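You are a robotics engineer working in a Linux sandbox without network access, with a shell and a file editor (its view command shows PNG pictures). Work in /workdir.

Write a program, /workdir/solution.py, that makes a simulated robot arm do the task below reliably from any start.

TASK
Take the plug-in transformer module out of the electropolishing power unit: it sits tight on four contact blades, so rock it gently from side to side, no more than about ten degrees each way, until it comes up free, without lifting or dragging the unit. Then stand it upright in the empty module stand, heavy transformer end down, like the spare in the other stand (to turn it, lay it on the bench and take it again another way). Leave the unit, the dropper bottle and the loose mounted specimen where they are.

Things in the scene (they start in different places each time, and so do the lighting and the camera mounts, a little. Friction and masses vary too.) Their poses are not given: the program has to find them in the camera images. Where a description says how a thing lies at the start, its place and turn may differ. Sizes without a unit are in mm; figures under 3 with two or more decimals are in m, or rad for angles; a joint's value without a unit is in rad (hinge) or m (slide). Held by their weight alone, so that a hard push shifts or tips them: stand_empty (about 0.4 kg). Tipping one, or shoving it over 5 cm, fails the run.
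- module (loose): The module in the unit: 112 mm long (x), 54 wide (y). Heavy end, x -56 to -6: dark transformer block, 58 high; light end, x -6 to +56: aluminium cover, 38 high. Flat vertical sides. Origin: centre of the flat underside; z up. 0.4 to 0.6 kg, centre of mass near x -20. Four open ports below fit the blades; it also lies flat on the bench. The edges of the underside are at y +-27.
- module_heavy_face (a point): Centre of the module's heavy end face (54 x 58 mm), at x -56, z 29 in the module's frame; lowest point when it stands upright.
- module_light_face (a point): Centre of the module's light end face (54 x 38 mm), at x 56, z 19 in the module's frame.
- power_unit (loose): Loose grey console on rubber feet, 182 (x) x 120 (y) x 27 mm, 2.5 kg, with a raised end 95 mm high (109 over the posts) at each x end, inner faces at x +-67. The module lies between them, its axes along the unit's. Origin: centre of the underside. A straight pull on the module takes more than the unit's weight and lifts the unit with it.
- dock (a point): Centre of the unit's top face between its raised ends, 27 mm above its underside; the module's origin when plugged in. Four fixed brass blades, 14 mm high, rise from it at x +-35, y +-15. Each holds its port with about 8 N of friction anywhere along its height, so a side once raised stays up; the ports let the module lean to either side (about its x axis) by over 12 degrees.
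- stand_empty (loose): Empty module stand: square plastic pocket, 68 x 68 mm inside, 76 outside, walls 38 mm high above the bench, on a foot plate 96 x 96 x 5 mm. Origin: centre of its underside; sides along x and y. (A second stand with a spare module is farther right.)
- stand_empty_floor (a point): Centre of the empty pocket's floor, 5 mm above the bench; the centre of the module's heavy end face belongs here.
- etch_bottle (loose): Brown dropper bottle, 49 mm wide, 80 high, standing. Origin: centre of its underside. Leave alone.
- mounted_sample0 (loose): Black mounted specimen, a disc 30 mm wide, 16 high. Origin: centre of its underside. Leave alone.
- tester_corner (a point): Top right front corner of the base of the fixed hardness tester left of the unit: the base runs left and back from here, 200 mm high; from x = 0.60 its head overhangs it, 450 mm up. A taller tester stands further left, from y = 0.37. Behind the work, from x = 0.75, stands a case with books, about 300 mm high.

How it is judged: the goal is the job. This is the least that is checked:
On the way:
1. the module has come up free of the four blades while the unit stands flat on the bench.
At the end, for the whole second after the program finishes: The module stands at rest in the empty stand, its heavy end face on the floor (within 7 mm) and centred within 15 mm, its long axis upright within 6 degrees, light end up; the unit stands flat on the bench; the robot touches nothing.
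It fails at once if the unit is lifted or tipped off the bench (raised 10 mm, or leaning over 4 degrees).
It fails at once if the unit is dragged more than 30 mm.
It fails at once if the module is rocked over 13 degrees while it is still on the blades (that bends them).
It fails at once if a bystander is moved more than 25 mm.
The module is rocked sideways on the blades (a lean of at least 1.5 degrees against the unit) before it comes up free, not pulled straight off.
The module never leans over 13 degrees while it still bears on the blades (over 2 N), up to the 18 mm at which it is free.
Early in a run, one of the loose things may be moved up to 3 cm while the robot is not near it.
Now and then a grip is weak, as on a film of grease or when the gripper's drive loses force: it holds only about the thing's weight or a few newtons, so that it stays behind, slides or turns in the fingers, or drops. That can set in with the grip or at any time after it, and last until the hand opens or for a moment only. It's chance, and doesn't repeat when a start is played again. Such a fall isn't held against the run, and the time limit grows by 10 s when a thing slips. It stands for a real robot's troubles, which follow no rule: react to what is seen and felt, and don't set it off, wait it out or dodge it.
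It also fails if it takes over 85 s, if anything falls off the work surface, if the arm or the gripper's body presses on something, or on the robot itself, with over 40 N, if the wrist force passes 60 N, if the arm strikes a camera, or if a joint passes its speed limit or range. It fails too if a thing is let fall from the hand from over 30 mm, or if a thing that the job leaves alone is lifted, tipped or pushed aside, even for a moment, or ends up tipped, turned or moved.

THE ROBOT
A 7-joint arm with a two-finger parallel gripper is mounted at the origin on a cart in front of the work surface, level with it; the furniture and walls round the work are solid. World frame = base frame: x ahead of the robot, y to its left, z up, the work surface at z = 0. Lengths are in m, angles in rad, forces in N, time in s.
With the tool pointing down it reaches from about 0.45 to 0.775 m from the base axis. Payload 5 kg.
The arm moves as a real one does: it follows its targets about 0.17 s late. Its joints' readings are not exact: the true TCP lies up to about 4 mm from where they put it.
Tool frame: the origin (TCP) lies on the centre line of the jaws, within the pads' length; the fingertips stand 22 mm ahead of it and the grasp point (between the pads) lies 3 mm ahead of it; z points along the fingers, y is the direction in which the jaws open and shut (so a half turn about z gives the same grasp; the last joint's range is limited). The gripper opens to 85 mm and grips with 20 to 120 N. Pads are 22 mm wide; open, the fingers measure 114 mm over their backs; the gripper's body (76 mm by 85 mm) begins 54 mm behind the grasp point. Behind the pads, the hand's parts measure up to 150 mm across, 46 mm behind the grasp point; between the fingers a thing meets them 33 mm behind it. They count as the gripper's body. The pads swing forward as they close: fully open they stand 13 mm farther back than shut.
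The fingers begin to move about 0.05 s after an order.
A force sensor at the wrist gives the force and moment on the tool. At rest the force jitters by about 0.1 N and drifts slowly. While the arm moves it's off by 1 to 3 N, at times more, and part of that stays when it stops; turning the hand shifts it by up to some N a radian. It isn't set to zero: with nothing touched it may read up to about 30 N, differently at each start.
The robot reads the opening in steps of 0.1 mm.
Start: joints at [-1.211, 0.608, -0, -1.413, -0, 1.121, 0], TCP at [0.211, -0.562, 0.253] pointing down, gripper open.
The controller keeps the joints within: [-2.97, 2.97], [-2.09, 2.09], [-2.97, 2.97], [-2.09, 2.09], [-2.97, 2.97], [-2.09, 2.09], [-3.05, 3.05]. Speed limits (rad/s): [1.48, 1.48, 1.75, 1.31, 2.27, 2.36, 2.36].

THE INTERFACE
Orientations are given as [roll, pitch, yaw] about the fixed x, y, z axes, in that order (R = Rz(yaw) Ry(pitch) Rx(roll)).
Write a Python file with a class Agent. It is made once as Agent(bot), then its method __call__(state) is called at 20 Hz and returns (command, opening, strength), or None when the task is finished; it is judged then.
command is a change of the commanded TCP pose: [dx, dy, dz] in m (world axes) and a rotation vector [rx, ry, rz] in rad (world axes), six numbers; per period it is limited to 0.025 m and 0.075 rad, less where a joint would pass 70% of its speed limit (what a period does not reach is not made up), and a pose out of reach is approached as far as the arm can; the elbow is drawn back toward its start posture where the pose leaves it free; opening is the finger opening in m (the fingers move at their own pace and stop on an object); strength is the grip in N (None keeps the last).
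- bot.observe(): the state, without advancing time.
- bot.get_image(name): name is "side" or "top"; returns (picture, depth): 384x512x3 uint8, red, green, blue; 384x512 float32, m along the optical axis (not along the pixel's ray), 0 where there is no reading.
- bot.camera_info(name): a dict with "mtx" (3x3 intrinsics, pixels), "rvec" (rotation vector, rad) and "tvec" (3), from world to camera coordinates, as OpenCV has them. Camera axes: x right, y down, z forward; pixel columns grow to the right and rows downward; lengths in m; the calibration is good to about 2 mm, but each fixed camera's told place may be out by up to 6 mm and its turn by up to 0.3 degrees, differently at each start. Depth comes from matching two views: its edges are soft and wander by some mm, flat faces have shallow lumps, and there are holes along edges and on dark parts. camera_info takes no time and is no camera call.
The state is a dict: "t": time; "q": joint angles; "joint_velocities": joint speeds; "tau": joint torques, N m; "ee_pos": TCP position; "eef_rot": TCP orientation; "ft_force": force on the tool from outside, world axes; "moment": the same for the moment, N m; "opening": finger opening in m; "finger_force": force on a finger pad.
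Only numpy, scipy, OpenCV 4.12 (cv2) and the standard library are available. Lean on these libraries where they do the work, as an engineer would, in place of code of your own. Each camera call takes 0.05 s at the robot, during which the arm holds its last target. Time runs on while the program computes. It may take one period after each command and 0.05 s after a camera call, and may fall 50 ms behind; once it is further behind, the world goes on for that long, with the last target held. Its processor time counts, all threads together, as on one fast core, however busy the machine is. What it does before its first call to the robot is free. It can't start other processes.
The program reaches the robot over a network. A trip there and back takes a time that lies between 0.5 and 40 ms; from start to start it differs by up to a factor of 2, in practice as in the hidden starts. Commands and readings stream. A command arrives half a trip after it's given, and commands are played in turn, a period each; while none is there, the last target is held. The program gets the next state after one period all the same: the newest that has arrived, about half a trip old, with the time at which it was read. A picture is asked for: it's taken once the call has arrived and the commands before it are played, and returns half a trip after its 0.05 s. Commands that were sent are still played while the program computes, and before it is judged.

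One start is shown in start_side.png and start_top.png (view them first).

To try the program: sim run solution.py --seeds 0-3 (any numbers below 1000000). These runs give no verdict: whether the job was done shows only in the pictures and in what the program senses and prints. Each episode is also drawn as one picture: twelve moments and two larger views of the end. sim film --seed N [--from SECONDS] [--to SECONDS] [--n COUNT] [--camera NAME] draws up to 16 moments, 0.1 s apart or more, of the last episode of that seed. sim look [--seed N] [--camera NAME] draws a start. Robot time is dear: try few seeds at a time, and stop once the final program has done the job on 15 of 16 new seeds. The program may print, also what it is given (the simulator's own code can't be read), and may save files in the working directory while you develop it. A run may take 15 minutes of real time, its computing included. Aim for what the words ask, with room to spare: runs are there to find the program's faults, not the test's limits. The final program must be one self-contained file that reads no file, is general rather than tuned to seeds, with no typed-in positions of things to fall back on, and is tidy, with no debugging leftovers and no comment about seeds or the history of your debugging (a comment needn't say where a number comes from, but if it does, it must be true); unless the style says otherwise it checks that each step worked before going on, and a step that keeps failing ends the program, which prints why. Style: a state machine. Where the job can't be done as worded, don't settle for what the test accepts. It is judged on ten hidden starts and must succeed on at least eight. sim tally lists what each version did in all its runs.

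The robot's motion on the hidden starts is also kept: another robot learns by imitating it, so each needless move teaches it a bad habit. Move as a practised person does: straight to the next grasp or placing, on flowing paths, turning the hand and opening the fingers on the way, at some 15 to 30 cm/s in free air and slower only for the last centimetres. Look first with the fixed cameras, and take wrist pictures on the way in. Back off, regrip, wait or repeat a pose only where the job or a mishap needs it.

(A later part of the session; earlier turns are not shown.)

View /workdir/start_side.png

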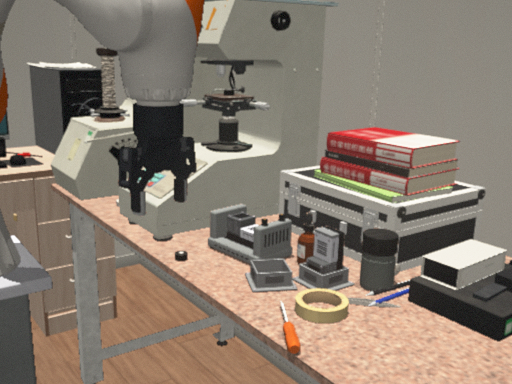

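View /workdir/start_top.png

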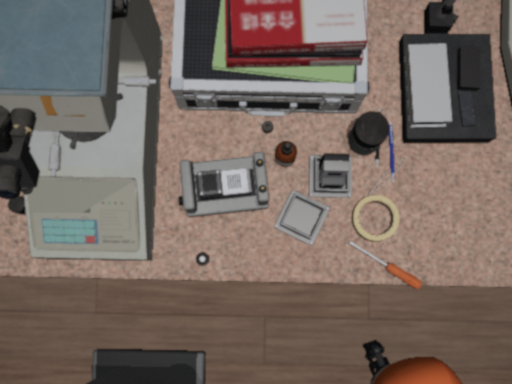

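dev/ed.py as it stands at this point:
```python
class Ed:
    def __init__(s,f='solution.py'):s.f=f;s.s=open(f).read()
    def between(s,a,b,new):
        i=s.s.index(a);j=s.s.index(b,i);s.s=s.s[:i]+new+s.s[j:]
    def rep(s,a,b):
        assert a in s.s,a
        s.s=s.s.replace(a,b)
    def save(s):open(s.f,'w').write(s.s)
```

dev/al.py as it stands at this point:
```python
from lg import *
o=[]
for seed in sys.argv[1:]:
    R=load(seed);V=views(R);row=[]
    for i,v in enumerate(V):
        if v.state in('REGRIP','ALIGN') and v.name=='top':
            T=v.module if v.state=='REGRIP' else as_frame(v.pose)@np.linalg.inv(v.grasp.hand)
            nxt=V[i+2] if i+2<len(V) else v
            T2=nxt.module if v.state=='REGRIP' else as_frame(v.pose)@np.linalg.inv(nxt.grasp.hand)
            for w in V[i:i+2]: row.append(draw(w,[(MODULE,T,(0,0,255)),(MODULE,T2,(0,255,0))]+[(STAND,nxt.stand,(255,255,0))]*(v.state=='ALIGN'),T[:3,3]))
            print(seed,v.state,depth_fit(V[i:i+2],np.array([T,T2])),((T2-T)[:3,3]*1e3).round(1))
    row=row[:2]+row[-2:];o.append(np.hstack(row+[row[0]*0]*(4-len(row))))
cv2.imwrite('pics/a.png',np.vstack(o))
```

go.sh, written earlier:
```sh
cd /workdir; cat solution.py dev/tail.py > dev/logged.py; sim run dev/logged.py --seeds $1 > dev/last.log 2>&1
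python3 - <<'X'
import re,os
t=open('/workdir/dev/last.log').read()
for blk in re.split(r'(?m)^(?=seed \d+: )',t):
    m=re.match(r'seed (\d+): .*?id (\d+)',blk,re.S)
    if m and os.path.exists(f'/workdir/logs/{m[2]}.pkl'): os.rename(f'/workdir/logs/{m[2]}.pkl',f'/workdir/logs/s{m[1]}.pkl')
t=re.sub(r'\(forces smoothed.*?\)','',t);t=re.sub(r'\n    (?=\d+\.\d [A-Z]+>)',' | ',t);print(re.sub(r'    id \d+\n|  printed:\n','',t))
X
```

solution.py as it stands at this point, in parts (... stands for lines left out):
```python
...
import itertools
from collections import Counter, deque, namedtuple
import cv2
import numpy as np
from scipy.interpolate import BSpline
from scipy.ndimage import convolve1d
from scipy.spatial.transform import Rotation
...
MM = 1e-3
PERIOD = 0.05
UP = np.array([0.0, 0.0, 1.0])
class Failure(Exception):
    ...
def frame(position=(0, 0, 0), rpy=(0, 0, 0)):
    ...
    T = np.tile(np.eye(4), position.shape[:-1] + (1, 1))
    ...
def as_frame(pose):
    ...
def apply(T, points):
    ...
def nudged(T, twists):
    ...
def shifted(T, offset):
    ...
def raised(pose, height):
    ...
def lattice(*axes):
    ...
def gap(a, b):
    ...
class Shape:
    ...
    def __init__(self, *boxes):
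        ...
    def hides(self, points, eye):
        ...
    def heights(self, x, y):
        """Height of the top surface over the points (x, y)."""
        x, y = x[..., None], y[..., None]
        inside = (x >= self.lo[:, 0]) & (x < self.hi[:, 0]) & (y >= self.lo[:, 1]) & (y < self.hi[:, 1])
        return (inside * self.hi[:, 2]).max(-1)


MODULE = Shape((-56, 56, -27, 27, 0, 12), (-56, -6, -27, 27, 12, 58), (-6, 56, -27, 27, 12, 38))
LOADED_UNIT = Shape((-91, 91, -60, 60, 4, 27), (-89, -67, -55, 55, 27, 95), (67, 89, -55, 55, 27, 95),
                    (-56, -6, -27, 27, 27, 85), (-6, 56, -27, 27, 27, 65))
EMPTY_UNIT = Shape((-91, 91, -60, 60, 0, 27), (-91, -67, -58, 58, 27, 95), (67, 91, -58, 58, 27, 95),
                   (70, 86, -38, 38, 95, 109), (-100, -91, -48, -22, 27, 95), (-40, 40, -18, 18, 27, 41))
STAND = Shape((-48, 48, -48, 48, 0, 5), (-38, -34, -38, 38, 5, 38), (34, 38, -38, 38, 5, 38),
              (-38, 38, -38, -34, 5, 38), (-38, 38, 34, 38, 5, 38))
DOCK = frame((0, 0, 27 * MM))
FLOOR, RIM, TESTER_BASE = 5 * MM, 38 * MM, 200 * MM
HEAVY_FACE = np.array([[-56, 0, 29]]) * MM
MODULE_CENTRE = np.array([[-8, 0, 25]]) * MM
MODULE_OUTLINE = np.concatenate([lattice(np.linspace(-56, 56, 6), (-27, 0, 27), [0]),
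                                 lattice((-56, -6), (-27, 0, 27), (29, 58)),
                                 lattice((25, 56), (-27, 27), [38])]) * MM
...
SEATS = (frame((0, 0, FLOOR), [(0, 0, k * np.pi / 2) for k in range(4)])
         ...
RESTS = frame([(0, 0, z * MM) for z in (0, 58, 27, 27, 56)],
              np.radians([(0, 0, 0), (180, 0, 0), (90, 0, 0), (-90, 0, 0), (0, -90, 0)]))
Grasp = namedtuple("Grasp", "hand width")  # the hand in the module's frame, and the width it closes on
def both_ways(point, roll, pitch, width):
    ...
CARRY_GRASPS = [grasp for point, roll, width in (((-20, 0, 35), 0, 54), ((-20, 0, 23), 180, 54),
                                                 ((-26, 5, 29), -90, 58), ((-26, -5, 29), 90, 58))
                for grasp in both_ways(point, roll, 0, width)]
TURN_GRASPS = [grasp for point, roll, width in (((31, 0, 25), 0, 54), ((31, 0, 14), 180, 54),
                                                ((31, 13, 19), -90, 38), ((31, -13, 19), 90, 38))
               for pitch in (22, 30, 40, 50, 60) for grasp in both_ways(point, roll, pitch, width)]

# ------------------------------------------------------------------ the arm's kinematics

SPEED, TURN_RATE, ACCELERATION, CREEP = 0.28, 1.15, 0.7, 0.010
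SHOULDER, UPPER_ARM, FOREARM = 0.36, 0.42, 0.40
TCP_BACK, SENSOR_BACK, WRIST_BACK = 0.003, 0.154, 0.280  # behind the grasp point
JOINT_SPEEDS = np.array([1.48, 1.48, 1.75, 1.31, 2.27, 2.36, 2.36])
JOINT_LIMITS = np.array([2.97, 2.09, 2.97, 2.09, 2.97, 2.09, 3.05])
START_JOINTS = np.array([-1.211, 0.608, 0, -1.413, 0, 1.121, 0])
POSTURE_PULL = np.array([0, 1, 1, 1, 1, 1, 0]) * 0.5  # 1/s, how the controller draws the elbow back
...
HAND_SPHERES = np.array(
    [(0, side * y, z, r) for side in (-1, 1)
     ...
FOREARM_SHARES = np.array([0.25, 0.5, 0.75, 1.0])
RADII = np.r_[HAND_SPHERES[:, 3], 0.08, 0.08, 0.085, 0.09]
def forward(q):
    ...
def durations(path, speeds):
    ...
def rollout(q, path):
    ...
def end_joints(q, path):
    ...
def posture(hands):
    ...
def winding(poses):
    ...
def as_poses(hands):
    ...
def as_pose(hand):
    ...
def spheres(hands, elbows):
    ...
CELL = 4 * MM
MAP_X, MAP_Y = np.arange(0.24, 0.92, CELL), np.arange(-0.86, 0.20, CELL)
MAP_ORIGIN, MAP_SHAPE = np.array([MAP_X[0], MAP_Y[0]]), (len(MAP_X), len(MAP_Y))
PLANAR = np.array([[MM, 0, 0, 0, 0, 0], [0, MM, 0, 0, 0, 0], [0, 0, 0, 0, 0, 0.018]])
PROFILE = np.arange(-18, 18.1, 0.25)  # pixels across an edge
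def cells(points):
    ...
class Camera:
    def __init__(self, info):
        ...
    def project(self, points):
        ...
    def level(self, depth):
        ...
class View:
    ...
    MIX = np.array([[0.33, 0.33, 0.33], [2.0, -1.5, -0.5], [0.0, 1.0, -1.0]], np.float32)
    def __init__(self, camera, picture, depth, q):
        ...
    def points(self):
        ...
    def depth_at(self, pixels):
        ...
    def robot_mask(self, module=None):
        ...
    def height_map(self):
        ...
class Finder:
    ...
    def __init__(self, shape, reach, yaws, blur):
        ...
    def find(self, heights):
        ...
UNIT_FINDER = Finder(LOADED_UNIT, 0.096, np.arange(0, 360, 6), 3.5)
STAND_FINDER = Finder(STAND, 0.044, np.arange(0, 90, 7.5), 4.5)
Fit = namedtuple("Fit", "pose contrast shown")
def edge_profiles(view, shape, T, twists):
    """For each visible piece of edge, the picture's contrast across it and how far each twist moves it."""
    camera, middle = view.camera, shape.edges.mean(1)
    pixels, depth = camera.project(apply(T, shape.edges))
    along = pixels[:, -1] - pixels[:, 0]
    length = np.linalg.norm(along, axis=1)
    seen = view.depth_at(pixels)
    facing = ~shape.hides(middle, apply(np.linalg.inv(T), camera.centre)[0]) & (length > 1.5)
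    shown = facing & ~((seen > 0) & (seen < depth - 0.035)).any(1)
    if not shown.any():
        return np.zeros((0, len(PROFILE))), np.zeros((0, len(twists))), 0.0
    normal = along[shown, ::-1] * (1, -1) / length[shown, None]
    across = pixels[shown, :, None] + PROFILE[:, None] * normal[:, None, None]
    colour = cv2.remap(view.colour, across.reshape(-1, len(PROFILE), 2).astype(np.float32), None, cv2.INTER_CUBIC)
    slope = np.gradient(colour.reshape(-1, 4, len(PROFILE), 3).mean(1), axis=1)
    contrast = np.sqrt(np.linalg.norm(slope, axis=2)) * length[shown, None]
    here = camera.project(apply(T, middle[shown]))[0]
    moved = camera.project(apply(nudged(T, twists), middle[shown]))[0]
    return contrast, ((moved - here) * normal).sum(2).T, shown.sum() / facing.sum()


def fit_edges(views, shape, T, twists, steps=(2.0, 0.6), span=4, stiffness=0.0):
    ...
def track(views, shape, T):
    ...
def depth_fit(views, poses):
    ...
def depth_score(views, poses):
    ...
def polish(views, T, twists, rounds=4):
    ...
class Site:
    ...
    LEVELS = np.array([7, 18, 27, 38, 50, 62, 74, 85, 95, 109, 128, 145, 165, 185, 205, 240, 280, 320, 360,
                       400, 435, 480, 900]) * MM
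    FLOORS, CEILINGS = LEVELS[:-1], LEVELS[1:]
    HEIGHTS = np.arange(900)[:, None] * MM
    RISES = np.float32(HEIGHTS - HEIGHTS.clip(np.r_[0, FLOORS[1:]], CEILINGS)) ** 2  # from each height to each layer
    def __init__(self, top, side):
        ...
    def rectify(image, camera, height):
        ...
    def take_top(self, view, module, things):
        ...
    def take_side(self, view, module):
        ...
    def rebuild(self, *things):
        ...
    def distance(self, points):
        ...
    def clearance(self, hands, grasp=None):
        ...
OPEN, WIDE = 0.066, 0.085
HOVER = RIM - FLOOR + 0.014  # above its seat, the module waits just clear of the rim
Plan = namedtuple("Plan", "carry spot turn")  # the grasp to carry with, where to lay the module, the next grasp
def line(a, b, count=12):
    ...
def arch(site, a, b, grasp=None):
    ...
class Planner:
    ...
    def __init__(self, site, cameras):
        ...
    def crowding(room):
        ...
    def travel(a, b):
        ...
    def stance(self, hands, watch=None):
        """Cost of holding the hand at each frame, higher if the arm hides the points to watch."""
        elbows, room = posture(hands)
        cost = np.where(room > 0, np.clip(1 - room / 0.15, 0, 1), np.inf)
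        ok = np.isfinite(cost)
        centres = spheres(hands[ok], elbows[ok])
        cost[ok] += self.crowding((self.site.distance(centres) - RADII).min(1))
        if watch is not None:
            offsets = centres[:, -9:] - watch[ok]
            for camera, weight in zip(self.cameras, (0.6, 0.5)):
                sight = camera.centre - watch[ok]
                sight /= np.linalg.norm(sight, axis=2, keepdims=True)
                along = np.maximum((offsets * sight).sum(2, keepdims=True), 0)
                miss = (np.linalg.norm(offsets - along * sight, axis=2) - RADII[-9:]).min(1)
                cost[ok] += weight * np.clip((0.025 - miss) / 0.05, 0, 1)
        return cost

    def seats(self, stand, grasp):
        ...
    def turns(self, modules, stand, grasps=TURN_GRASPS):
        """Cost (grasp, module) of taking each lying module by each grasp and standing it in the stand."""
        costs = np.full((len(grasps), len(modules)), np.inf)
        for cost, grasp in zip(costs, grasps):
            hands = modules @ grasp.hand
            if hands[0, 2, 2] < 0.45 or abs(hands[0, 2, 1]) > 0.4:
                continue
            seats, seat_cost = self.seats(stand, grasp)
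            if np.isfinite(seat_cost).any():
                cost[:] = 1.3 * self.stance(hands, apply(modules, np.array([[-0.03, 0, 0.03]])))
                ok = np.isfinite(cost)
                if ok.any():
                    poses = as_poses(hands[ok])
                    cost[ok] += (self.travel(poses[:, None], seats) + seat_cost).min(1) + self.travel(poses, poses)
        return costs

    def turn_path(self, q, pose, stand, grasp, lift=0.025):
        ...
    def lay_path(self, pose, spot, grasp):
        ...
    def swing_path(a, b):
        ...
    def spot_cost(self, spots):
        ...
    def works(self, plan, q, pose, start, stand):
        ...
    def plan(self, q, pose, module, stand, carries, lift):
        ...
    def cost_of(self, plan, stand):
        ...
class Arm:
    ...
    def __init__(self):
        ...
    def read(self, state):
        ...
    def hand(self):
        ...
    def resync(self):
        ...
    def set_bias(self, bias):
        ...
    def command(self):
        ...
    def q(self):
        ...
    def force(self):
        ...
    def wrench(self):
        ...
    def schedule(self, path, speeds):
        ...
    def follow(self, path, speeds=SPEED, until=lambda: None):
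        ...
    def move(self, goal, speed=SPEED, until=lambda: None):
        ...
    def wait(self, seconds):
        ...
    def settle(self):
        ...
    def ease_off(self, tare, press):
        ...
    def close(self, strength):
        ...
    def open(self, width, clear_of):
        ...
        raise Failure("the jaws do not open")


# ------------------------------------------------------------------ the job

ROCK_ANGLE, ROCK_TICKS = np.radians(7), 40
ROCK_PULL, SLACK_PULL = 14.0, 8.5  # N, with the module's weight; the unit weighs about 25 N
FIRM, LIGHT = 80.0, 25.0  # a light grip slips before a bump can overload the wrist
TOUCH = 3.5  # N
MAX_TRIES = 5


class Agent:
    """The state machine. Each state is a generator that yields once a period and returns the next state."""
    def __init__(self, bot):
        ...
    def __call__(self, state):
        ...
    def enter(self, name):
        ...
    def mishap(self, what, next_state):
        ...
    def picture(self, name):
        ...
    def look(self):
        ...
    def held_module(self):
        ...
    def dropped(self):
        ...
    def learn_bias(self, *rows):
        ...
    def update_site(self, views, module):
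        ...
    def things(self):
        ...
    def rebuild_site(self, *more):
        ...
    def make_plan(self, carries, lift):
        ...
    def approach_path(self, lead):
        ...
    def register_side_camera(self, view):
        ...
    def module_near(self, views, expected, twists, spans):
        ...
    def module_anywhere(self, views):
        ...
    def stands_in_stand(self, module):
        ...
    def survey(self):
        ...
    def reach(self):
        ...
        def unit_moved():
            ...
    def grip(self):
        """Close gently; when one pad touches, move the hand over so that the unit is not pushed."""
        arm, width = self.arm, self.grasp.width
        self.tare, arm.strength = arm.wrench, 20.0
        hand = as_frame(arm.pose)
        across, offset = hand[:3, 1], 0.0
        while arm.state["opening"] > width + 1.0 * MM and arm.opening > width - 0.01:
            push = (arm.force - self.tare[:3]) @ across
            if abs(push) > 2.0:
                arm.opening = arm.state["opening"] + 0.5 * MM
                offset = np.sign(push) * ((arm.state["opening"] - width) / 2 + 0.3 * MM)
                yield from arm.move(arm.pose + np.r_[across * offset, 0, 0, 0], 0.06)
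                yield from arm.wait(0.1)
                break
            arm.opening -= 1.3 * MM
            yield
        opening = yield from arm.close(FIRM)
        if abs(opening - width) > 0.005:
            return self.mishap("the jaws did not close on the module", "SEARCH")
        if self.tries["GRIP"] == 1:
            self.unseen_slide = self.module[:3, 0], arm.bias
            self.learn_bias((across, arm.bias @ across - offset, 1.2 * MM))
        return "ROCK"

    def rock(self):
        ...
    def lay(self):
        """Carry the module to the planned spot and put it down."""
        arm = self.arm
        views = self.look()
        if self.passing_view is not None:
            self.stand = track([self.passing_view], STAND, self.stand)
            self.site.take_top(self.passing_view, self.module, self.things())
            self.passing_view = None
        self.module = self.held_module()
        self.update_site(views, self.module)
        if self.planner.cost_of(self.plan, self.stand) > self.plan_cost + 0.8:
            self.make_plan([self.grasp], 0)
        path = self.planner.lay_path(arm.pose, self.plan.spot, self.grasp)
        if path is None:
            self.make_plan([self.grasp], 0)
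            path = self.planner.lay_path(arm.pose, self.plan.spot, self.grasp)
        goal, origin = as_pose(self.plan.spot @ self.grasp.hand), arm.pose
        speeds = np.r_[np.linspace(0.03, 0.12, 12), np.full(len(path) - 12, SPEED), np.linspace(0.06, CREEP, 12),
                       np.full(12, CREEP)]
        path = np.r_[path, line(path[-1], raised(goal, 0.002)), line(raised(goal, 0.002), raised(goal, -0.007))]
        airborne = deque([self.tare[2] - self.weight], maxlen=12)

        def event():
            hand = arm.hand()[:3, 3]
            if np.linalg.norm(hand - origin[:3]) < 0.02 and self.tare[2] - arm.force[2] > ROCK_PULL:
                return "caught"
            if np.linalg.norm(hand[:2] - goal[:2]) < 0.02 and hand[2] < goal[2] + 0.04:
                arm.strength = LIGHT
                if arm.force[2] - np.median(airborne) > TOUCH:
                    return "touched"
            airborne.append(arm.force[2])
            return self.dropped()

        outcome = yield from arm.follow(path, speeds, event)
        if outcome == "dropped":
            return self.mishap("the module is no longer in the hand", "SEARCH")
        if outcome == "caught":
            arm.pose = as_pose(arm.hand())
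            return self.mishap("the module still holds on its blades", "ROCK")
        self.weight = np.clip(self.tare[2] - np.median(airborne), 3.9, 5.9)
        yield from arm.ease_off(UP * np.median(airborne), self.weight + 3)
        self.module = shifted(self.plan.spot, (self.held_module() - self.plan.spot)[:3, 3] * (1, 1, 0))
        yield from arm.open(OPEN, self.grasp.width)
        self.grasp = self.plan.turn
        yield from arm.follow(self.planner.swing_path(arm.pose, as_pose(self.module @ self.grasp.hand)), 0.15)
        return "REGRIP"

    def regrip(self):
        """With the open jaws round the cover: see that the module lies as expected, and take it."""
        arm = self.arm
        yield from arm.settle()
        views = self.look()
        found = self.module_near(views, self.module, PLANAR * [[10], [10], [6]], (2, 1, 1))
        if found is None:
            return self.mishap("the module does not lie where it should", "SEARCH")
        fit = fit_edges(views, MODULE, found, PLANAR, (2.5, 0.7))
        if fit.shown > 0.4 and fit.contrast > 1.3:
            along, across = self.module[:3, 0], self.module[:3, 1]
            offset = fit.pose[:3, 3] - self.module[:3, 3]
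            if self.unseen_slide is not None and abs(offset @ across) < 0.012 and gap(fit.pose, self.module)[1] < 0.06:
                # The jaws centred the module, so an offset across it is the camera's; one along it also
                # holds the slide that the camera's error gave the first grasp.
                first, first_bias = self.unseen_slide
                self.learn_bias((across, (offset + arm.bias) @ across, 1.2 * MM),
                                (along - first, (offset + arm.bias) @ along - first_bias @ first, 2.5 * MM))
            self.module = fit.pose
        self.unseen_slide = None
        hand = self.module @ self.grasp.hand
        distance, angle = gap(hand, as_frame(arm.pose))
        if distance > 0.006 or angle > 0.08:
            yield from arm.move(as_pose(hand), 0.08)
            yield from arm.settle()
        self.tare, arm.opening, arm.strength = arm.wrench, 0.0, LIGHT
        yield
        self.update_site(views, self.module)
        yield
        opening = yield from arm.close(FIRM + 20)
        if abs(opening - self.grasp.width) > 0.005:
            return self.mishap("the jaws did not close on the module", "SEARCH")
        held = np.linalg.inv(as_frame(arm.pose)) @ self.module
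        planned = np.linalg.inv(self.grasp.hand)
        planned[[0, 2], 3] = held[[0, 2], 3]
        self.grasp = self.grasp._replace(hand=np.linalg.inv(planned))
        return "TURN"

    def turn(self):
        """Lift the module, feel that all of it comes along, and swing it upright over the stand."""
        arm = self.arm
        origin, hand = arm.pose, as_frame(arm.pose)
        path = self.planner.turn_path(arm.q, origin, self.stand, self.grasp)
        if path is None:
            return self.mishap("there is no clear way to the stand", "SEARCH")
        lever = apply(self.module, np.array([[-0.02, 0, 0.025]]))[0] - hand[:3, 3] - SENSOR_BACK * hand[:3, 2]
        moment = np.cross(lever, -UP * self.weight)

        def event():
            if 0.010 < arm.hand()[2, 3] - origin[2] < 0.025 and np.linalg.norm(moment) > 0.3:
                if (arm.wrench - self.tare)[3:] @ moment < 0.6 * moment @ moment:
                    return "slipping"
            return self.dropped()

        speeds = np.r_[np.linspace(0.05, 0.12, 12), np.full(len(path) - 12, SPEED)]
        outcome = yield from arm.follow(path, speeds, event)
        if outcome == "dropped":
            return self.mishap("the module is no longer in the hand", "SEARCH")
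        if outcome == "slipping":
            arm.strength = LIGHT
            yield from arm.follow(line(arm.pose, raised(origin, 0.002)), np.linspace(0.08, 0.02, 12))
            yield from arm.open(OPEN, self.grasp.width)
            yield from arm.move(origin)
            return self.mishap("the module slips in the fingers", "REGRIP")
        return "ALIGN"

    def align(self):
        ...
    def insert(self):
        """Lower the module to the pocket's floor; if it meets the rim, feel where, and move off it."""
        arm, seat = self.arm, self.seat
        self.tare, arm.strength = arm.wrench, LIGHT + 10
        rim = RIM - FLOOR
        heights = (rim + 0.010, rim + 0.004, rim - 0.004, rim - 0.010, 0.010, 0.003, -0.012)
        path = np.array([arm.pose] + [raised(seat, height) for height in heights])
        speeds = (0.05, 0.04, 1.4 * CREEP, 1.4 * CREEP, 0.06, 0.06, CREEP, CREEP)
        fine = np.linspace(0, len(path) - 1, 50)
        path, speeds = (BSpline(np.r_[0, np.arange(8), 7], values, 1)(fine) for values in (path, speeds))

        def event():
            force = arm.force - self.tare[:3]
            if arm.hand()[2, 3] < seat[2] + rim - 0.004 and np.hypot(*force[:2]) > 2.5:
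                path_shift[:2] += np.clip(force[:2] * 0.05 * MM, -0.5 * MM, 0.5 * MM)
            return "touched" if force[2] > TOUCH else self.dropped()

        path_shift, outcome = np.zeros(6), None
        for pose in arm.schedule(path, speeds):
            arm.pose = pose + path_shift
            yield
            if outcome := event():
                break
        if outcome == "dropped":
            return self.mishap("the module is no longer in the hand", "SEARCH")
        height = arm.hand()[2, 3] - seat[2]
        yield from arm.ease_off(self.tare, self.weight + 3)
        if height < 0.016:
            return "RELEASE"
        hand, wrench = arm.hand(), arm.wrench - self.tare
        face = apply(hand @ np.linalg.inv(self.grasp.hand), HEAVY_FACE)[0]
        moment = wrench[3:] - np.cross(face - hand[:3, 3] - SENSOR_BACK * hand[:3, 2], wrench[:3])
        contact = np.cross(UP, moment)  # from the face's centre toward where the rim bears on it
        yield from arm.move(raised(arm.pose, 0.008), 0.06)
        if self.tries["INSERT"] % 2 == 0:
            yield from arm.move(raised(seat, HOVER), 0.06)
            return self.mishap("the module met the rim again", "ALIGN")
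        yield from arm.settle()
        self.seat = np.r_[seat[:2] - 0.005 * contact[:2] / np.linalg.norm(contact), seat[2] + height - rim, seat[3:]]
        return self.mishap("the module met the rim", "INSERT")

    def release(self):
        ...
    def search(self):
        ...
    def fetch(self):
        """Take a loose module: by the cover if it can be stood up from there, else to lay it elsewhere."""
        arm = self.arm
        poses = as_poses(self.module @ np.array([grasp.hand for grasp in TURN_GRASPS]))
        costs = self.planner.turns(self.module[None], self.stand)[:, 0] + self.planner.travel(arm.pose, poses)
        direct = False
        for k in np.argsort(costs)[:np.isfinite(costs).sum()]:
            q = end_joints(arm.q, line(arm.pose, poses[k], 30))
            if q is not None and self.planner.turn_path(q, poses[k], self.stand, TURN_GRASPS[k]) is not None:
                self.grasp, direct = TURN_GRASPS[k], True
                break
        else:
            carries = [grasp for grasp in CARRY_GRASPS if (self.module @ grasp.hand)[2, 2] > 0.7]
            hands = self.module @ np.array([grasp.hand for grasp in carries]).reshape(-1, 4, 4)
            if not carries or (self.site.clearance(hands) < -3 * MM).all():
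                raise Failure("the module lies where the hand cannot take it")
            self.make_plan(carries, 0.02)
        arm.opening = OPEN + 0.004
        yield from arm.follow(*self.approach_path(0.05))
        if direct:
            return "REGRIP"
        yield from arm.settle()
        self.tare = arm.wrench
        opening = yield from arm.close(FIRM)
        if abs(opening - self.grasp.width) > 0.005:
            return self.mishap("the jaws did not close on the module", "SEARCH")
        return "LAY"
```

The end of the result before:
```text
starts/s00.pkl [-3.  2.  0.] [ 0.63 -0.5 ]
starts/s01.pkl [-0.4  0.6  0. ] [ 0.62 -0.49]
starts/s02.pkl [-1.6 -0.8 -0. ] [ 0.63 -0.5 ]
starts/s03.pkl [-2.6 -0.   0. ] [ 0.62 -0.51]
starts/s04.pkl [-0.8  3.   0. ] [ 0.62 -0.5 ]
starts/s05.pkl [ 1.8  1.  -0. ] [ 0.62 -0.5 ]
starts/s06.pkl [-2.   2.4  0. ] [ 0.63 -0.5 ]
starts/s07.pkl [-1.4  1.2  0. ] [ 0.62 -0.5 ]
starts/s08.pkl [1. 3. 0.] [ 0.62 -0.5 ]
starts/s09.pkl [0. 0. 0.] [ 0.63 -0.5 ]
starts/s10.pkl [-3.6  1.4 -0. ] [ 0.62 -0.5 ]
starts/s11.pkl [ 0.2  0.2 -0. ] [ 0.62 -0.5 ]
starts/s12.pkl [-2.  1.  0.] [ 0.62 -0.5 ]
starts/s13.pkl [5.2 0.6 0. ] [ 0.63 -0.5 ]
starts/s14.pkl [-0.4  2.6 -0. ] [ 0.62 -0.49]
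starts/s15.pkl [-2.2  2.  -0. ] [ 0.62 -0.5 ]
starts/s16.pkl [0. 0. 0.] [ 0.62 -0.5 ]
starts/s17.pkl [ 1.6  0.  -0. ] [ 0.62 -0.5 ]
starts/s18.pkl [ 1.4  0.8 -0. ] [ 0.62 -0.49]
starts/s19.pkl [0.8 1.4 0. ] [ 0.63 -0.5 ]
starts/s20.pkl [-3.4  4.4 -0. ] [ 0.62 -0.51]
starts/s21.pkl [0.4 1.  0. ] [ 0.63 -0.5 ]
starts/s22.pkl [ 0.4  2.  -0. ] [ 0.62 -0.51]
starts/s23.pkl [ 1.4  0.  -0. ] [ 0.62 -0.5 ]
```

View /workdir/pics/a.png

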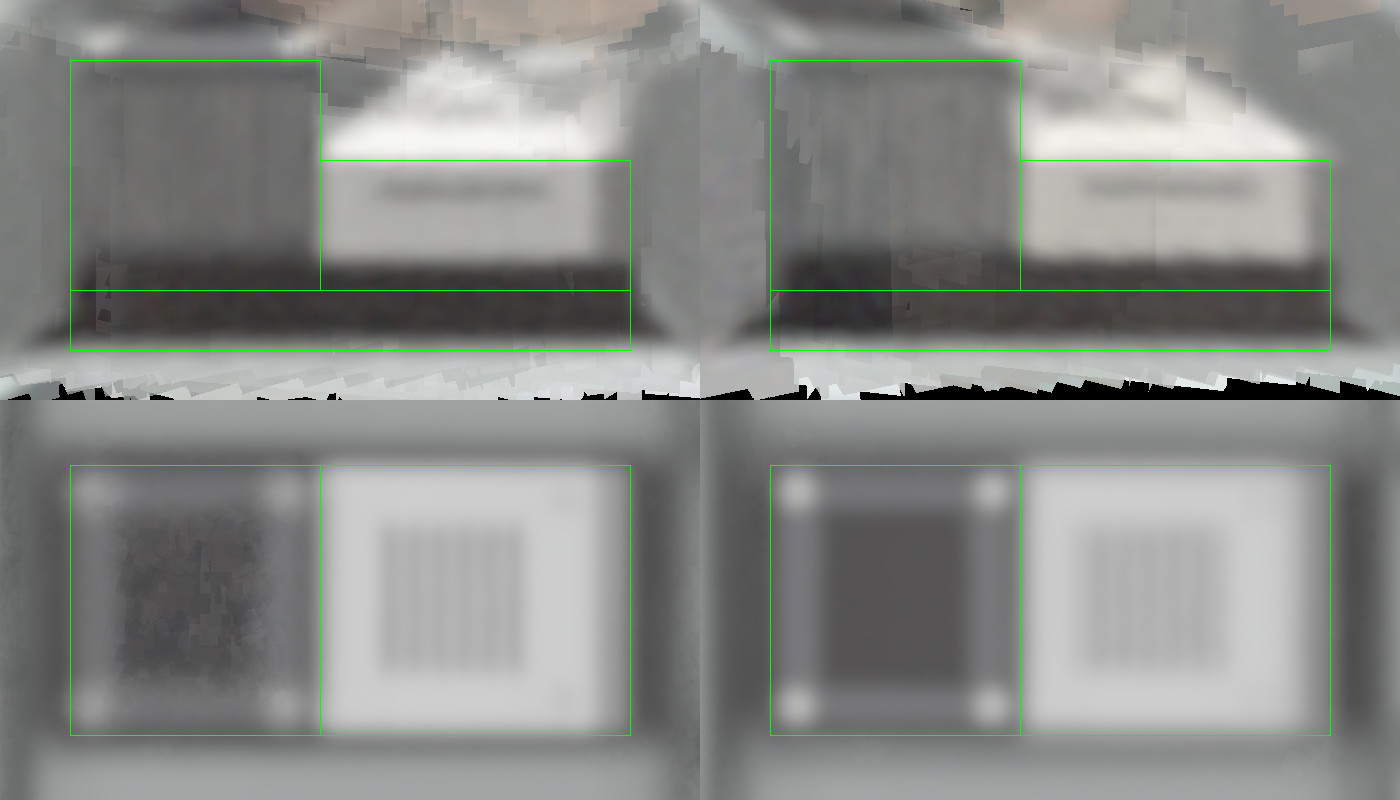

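```bash
cd /workdir; python3 - <<'E'
import sys;sys.path.insert(0,'dev')
from ed import Ed
e=Ed()
e.rep("MODULE = Shape((-56, 56, -27, 27, 0, 12), (-56, -6, -27, 27, 12, 58), (-6, 56, -27, 27, 12, 38))",
"""# The module's boxes follow its colours: black base, block, the block's black top, cover.
MODULE = Shape((-56, 56, -27, 27, 0, 16), (-56, -6, -27, 27, 16, 57), (-46, -16, -17, 17, 57, 58),
               (-6, 56, -27, 27, 16, 38))""")
e.rep("contrast = np.sqrt(np.linalg.norm(slope, axis=2)) * length[shown, None]\n","contrast = np.sqrt(np.linalg.norm(slope, axis=2)) * length[shown, None]\n    contrast *= shown.sum() / facing.sum() / contrast.mean(1).sum()  # each view counts by how much it shows\n")
e.rep("0.28, 1.15, 0.7, 0.010","0.28, 1.15, 0.7, 0.005")
e.rep("FIRM, LIGHT = 80.0, 25.0  # a light grip slips before a bump can overload the wrist","GENTLE, FIRM = 20.0, 90.0  # N")
e.rep("                arm.strength = LIGHT\n                if arm.force","                if arm.force")
e.rep("self.tare, arm.opening, arm.strength = arm.wrench, 0.0, LIGHT","self.tare, arm.opening, arm.strength = arm.wrench, 0.0, GENTLE")
e.rep("arm.wrench, 20.0","arm.wrench, GENTLE");e.rep("FIRM + 20","FIRM")
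e.rep("            arm.strength = LIGHT\n","")
e.rep("self.tare, arm.strength = arm.wrench, LIGHT + 10","self.tare = arm.wrench")
e.rep("np.linspace(0.06, CREEP, 12)","np.linspace(0.05, CREEP, 12)")
e.rep("speeds = (0.05, 0.04, 1.4 * CREEP, 1.4 * CREEP, 0.06, 0.06, CREEP, CREEP)","creep = CREEP * (1 + 2 * np.sin(seat[4]) ** 2)  # a slanting hand gives more\n        speeds = (0.05, 0.03, creep, creep, 0.05, 0.04, creep, creep)")
e.rep("(rim + 0.010, rim + 0.004, rim - 0.004, rim - 0.010, 0.010, 0.003, -0.012)","(rim + 0.010, rim + 0.004, rim - 0.003, rim - 0.008, 0.011, 0.004, -0.012)")
e.rep("fit = fit_edges(views, MODULE, found, PLANAR, (2.5, 0.7))","fit = fit_edges(views[:1], MODULE, found, PLANAR, (1.6, 0.5), span=7)")
e.rep("if fit.shown > 0.4 and fit.contrast > 1.3:","if fit.shown > 0.4 and fit.contrast > 1.6:")
e.rep("""        ok = np.isfinite(cost)
        centres =""","""        # A hand that leans back toward the base makes the elbow swing far out.
        inward = -(hands[:, :2, 2] * hands[:, :2, 3]).sum(1) / np.linalg.norm(hands[:, :2, 3], axis=1)
        cost += np.maximum(inward - 0.3, 0)
        ok = np.isfinite(cost)
        centres =""")
e.save()
E
bash dev/go.sh 2-7; python3 dev/al.py 2 3 4 5 6 7
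```

View /workdir/pics/a.png

```text
seed 2: ran (22.01 s, 0.67 s of it while the program computed)
  peaks : {'wrist_N': 17.12, 'joint_speed': 0.58}
      bias [ 1.9 -1.4] [([0.81, -0.58], np.float64(4.8))]
      plan [ 0.688 -0.268] -96 a 22 cost 7.6 | 0.0 SURVEY>REACH | 3.4 REACH>GRIP
      bias [2.3 1.9] [([-0.21, 0.98], np.float64(1.6))] | 4.8 GRIP>ROCK | 7.7 ROCK>LAY
      plan [ 0.688 -0.26 ] -96 a 30 cost 7.9 | 12.7 LAY>REGRIP w 3.9 stand MOVED [14.6 10.5] 0.0deg
      bias [6.4 2.6] [([0.99, -0.1], np.float64(6.4)), ([0.87, -0.79], np.float64(4.4))] | 13.8 REGRIP>TURN | 16.6 TURN>ALIGN | 16.9 ALIGN>INSERT shift [-1.3  1.9  0.8] rot [0. 0. 0.] | 19.6 INSERT>RELEASE dz 0.5 F [0.  0.1 9.5] | 20.6 RELEASE>DONE
    Done: the module stands in the stand.
seed 3: ran (23.36 s, 0.57 s of it while the program computed)
  peaks : {'wrist_N': 17.42, 'joint_speed': 0.59}
      bias [-1.1  0.8] [([0.81, -0.58], np.float64(-2.6))]
      plan [ 0.456 -0.372] -168 a 40 cost 3.1 | 0.0 SURVEY>REACH | 3.5 REACH>GRIP
      bias [-2.3 -0.6] [([0.73, 0.69], np.float64(-2.2))] | 4.9 GRIP>ROCK | 7.4 ROCK>LAY
      plan [ 0.456 -0.372] -168 a 60 cost 3.3 | 12.9 LAY>REGRIP w 4.1 stand MOVED [ 18.3 -10.9] 3.6deg
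      bias [ 0.8 -4.5] [([0.21, -0.98], np.float64(5.2)), ([-0.29, -0.93], np.float64(3.8))] | 13.6 REGRIP>TURN | 17.2 TURN>ALIGN | 17.4 ALIGN>INSERT shift [ 2.6 -2.   0.8] rot [0. 0. 0.] | 21.0 INSERT>RELEASE dz -0.2 F [ 0.4  0.3 10. ] | 21.9 RELEASE>DONE
    Done: the module stands in the stand.
seed 4: stopped at 15.20 s: the force at the wrist passed 60 N (15.2 s, 0.44 s of it while the program computed)
  peaks : {'wrist_N': 60.76, 'joint_speed': 0.57}
      bias [-1.9  1.4] [([0.8, -0.6], np.float64(-4.8))]
      plan [ 0.424 -0.38 ] -156 a 50 cost 5.3 | 0.0 SURVEY>REACH | 3.7 REACH>GRIP
      bias [-4.   2.8] [([-0.82, 0.58], np.float64(5.2))] | 5.1 GRIP>ROCK | 8.4 ROCK>LAY | 13.6 LAY>REGRIP w 4.6 stand MOVED [17.5 -8.4] 0.0deg
      bias [-4.4  2. ] [([0.41, -0.91], np.float64(-3.6)), ([-0.34, 0.41], np.float64(1.1))] | 14.4 REGRIP>TURN
seed 5: ran (22.78 s, 0.45 s of it while the program computed)
  peaks : {'wrist_N': 22.42, 'joint_speed': 0.58}
      bias [ 0.5 -0.3] [([0.82, -0.57], np.float64(1.1))]
      plan [ 0.424 -0.468] 180 a 30 cost 7.7 | 0.0 SURVEY>REACH | 3.5 REACH>GRIP
      bias [0.  0.3] [([-0.69, 0.73], np.float64(0.3))] | 5.0 GRIP>ROCK | 8.0 ROCK>LAY | 13.0 LAY>REGRIP w 3.9 stand MOVED [-13.6 -17.3] 7.8deg
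      bias [0.  0.3] [([-0.0, -1.0], np.float64(-0.3)), ([-0.27, 0.69], np.float64(0.1))] | 13.8 REGRIP>TURN stand MOVED [ 1.4 -8.5] 8.8deg | 17.3 TURN>ALIGN | 17.6 ALIGN>INSERT shift [-0.9 -3.6 -1.5] rot [ 0. -2.  0.] | 20.3 INSERT>RELEASE dz 1.9 F [0.7 1.  8.8] | 21.3 RELEASE>DONE
    Done: the module stands in the stand.
seed 6: ran (23.72 s, 0.38 s of it while the program computed)
  peaks : {'wrist_N': 20.8, 'joint_speed': 0.59}
      bias [ 0.2 -0.1] [([0.81, -0.58], np.float64(0.5))]
      plan [ 0.432 -0.34 ] -156 a 40 cost 3.8 | 0.0 SURVEY>REACH | 3.5 REACH>GRIP
      bias [ 0.2 -2.1] [([-0.34, 0.94], np.float64(-2.2))] | 4.9 GRIP>ROCK | 8.2 ROCK>LAY | 14.9 LAY>REGRIP w 4.1 stand MOVED [23.1 -2.6] 1.2deg
      bias [ 2.2 -1.7] [([0.41, -0.91], np.float64(2.9)), ([-1.85, -0.75], np.float64(-3.1))] | 15.6 REGRIP>TURN | 18.1 TURN>ALIGN | 18.4 ALIGN>INSERT shift [-2.8 -2.   1.5] rot [-0.  0.  0.] | 21.3 INSERT>RELEASE dz -1.0 F [ 0.2 -0.5  8.6] | 22.3 RELEASE>DONE
    Done: the module stands in the stand.
seed 7: ran (21.79 s, 0.5 s of it while the program computed)
  peaks : {'wrist_N': 26.61, 'joint_speed': 0.58}
      bias [ 2.8 -2. ] [([0.82, -0.58], np.float64(6.9))]
      plan [ 0.48  -0.484] 72 a 40 cost 4.7 | 0.0 SURVEY>REACH | 3.6 REACH>GRIP
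      bias [4.4 1.5] [([0.23, 0.97], np.float64(2.7))] | 5.0 GRIP>ROCK | 8.2 ROCK>LAY | 13.1 LAY>REGRIP w 5.2 stand MOVED [-14.   -7.6] 0.0deg
      bias [5.7 1.5] [([-0.95, 0.31], np.float64(-5.4)), ([-0.66, 1.18], np.float64(-0.4))] | 13.9 REGRIP>TURN | 16.2 TURN>ALIGN | 16.4 ALIGN>INSERT shift [ 2.8 -0.8  0. ] rot [ 0. -0.  0.] | 19.4 INSERT>RELEASE dz 1.4 F [ 0.1 -0.9 11. ] | 20.3 RELEASE>DONE
    Done: the module stands in the stand.
seed 2 drawn, picture: /workdir/pics/film_33_2.png
seed 3 drawn, picture: /workdir/pics/film_33_3.png
seed 4 drawn, picture: /workdir/pics/film_33_4.png
seed 5 drawn, picture: /workdir/pics/film_33_5.png
seed 6 drawn, picture: /workdir/pics/film_33_6.png
seed 7 drawn, picture: /workdir/pics/film_33_7.png
6 run

2 REGRIP (array([0.46, 0.48]), array([0.03, 0.01])) [ 3.7 -5.3  0. ]
2 ALIGN (array([0.78, 0.73]), array([0.04, 0.03])) [ 1.3 -1.9 -0.8]
3 REGRIP (array([0.56, 0.62]), array([0.1 , 0.03])) [-1.6 -5.5  0. ]
3 ALIGN (array([0.34, 0.38]), array([0.05, 0.04])) [-2.6  2.  -0.8]
4 REGRIP (array([0.68, 0.68]), array([0.04, 0.04])) [0. 0. 0.]
5 REGRIP (array([0.64, 0.66]), array([0.01, 0.02])) [0. 0. 0.]
5 ALIGN (array([0.56, 0.54]), array([0.04, 0.03])) [1.3 4.6 2.5]
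6 REGRIP (array([0.62, 0.64]), array([0.03, 0.02])) [3.6 0.7 0. ]
6 ALIGN (array([0.72, 0.62]), array([0.01, 0.01])) [ 2.8  2.  -1.5]
7 REGRIP (array([0.75, 0.7 ]), array([0.02, 0.02])) [ 1.6 -0.5  0. ]
7 ALIGN (array([0.59, 0.61]), array([0.05, 0.02])) [-2.8  0.8 -0. ]
```

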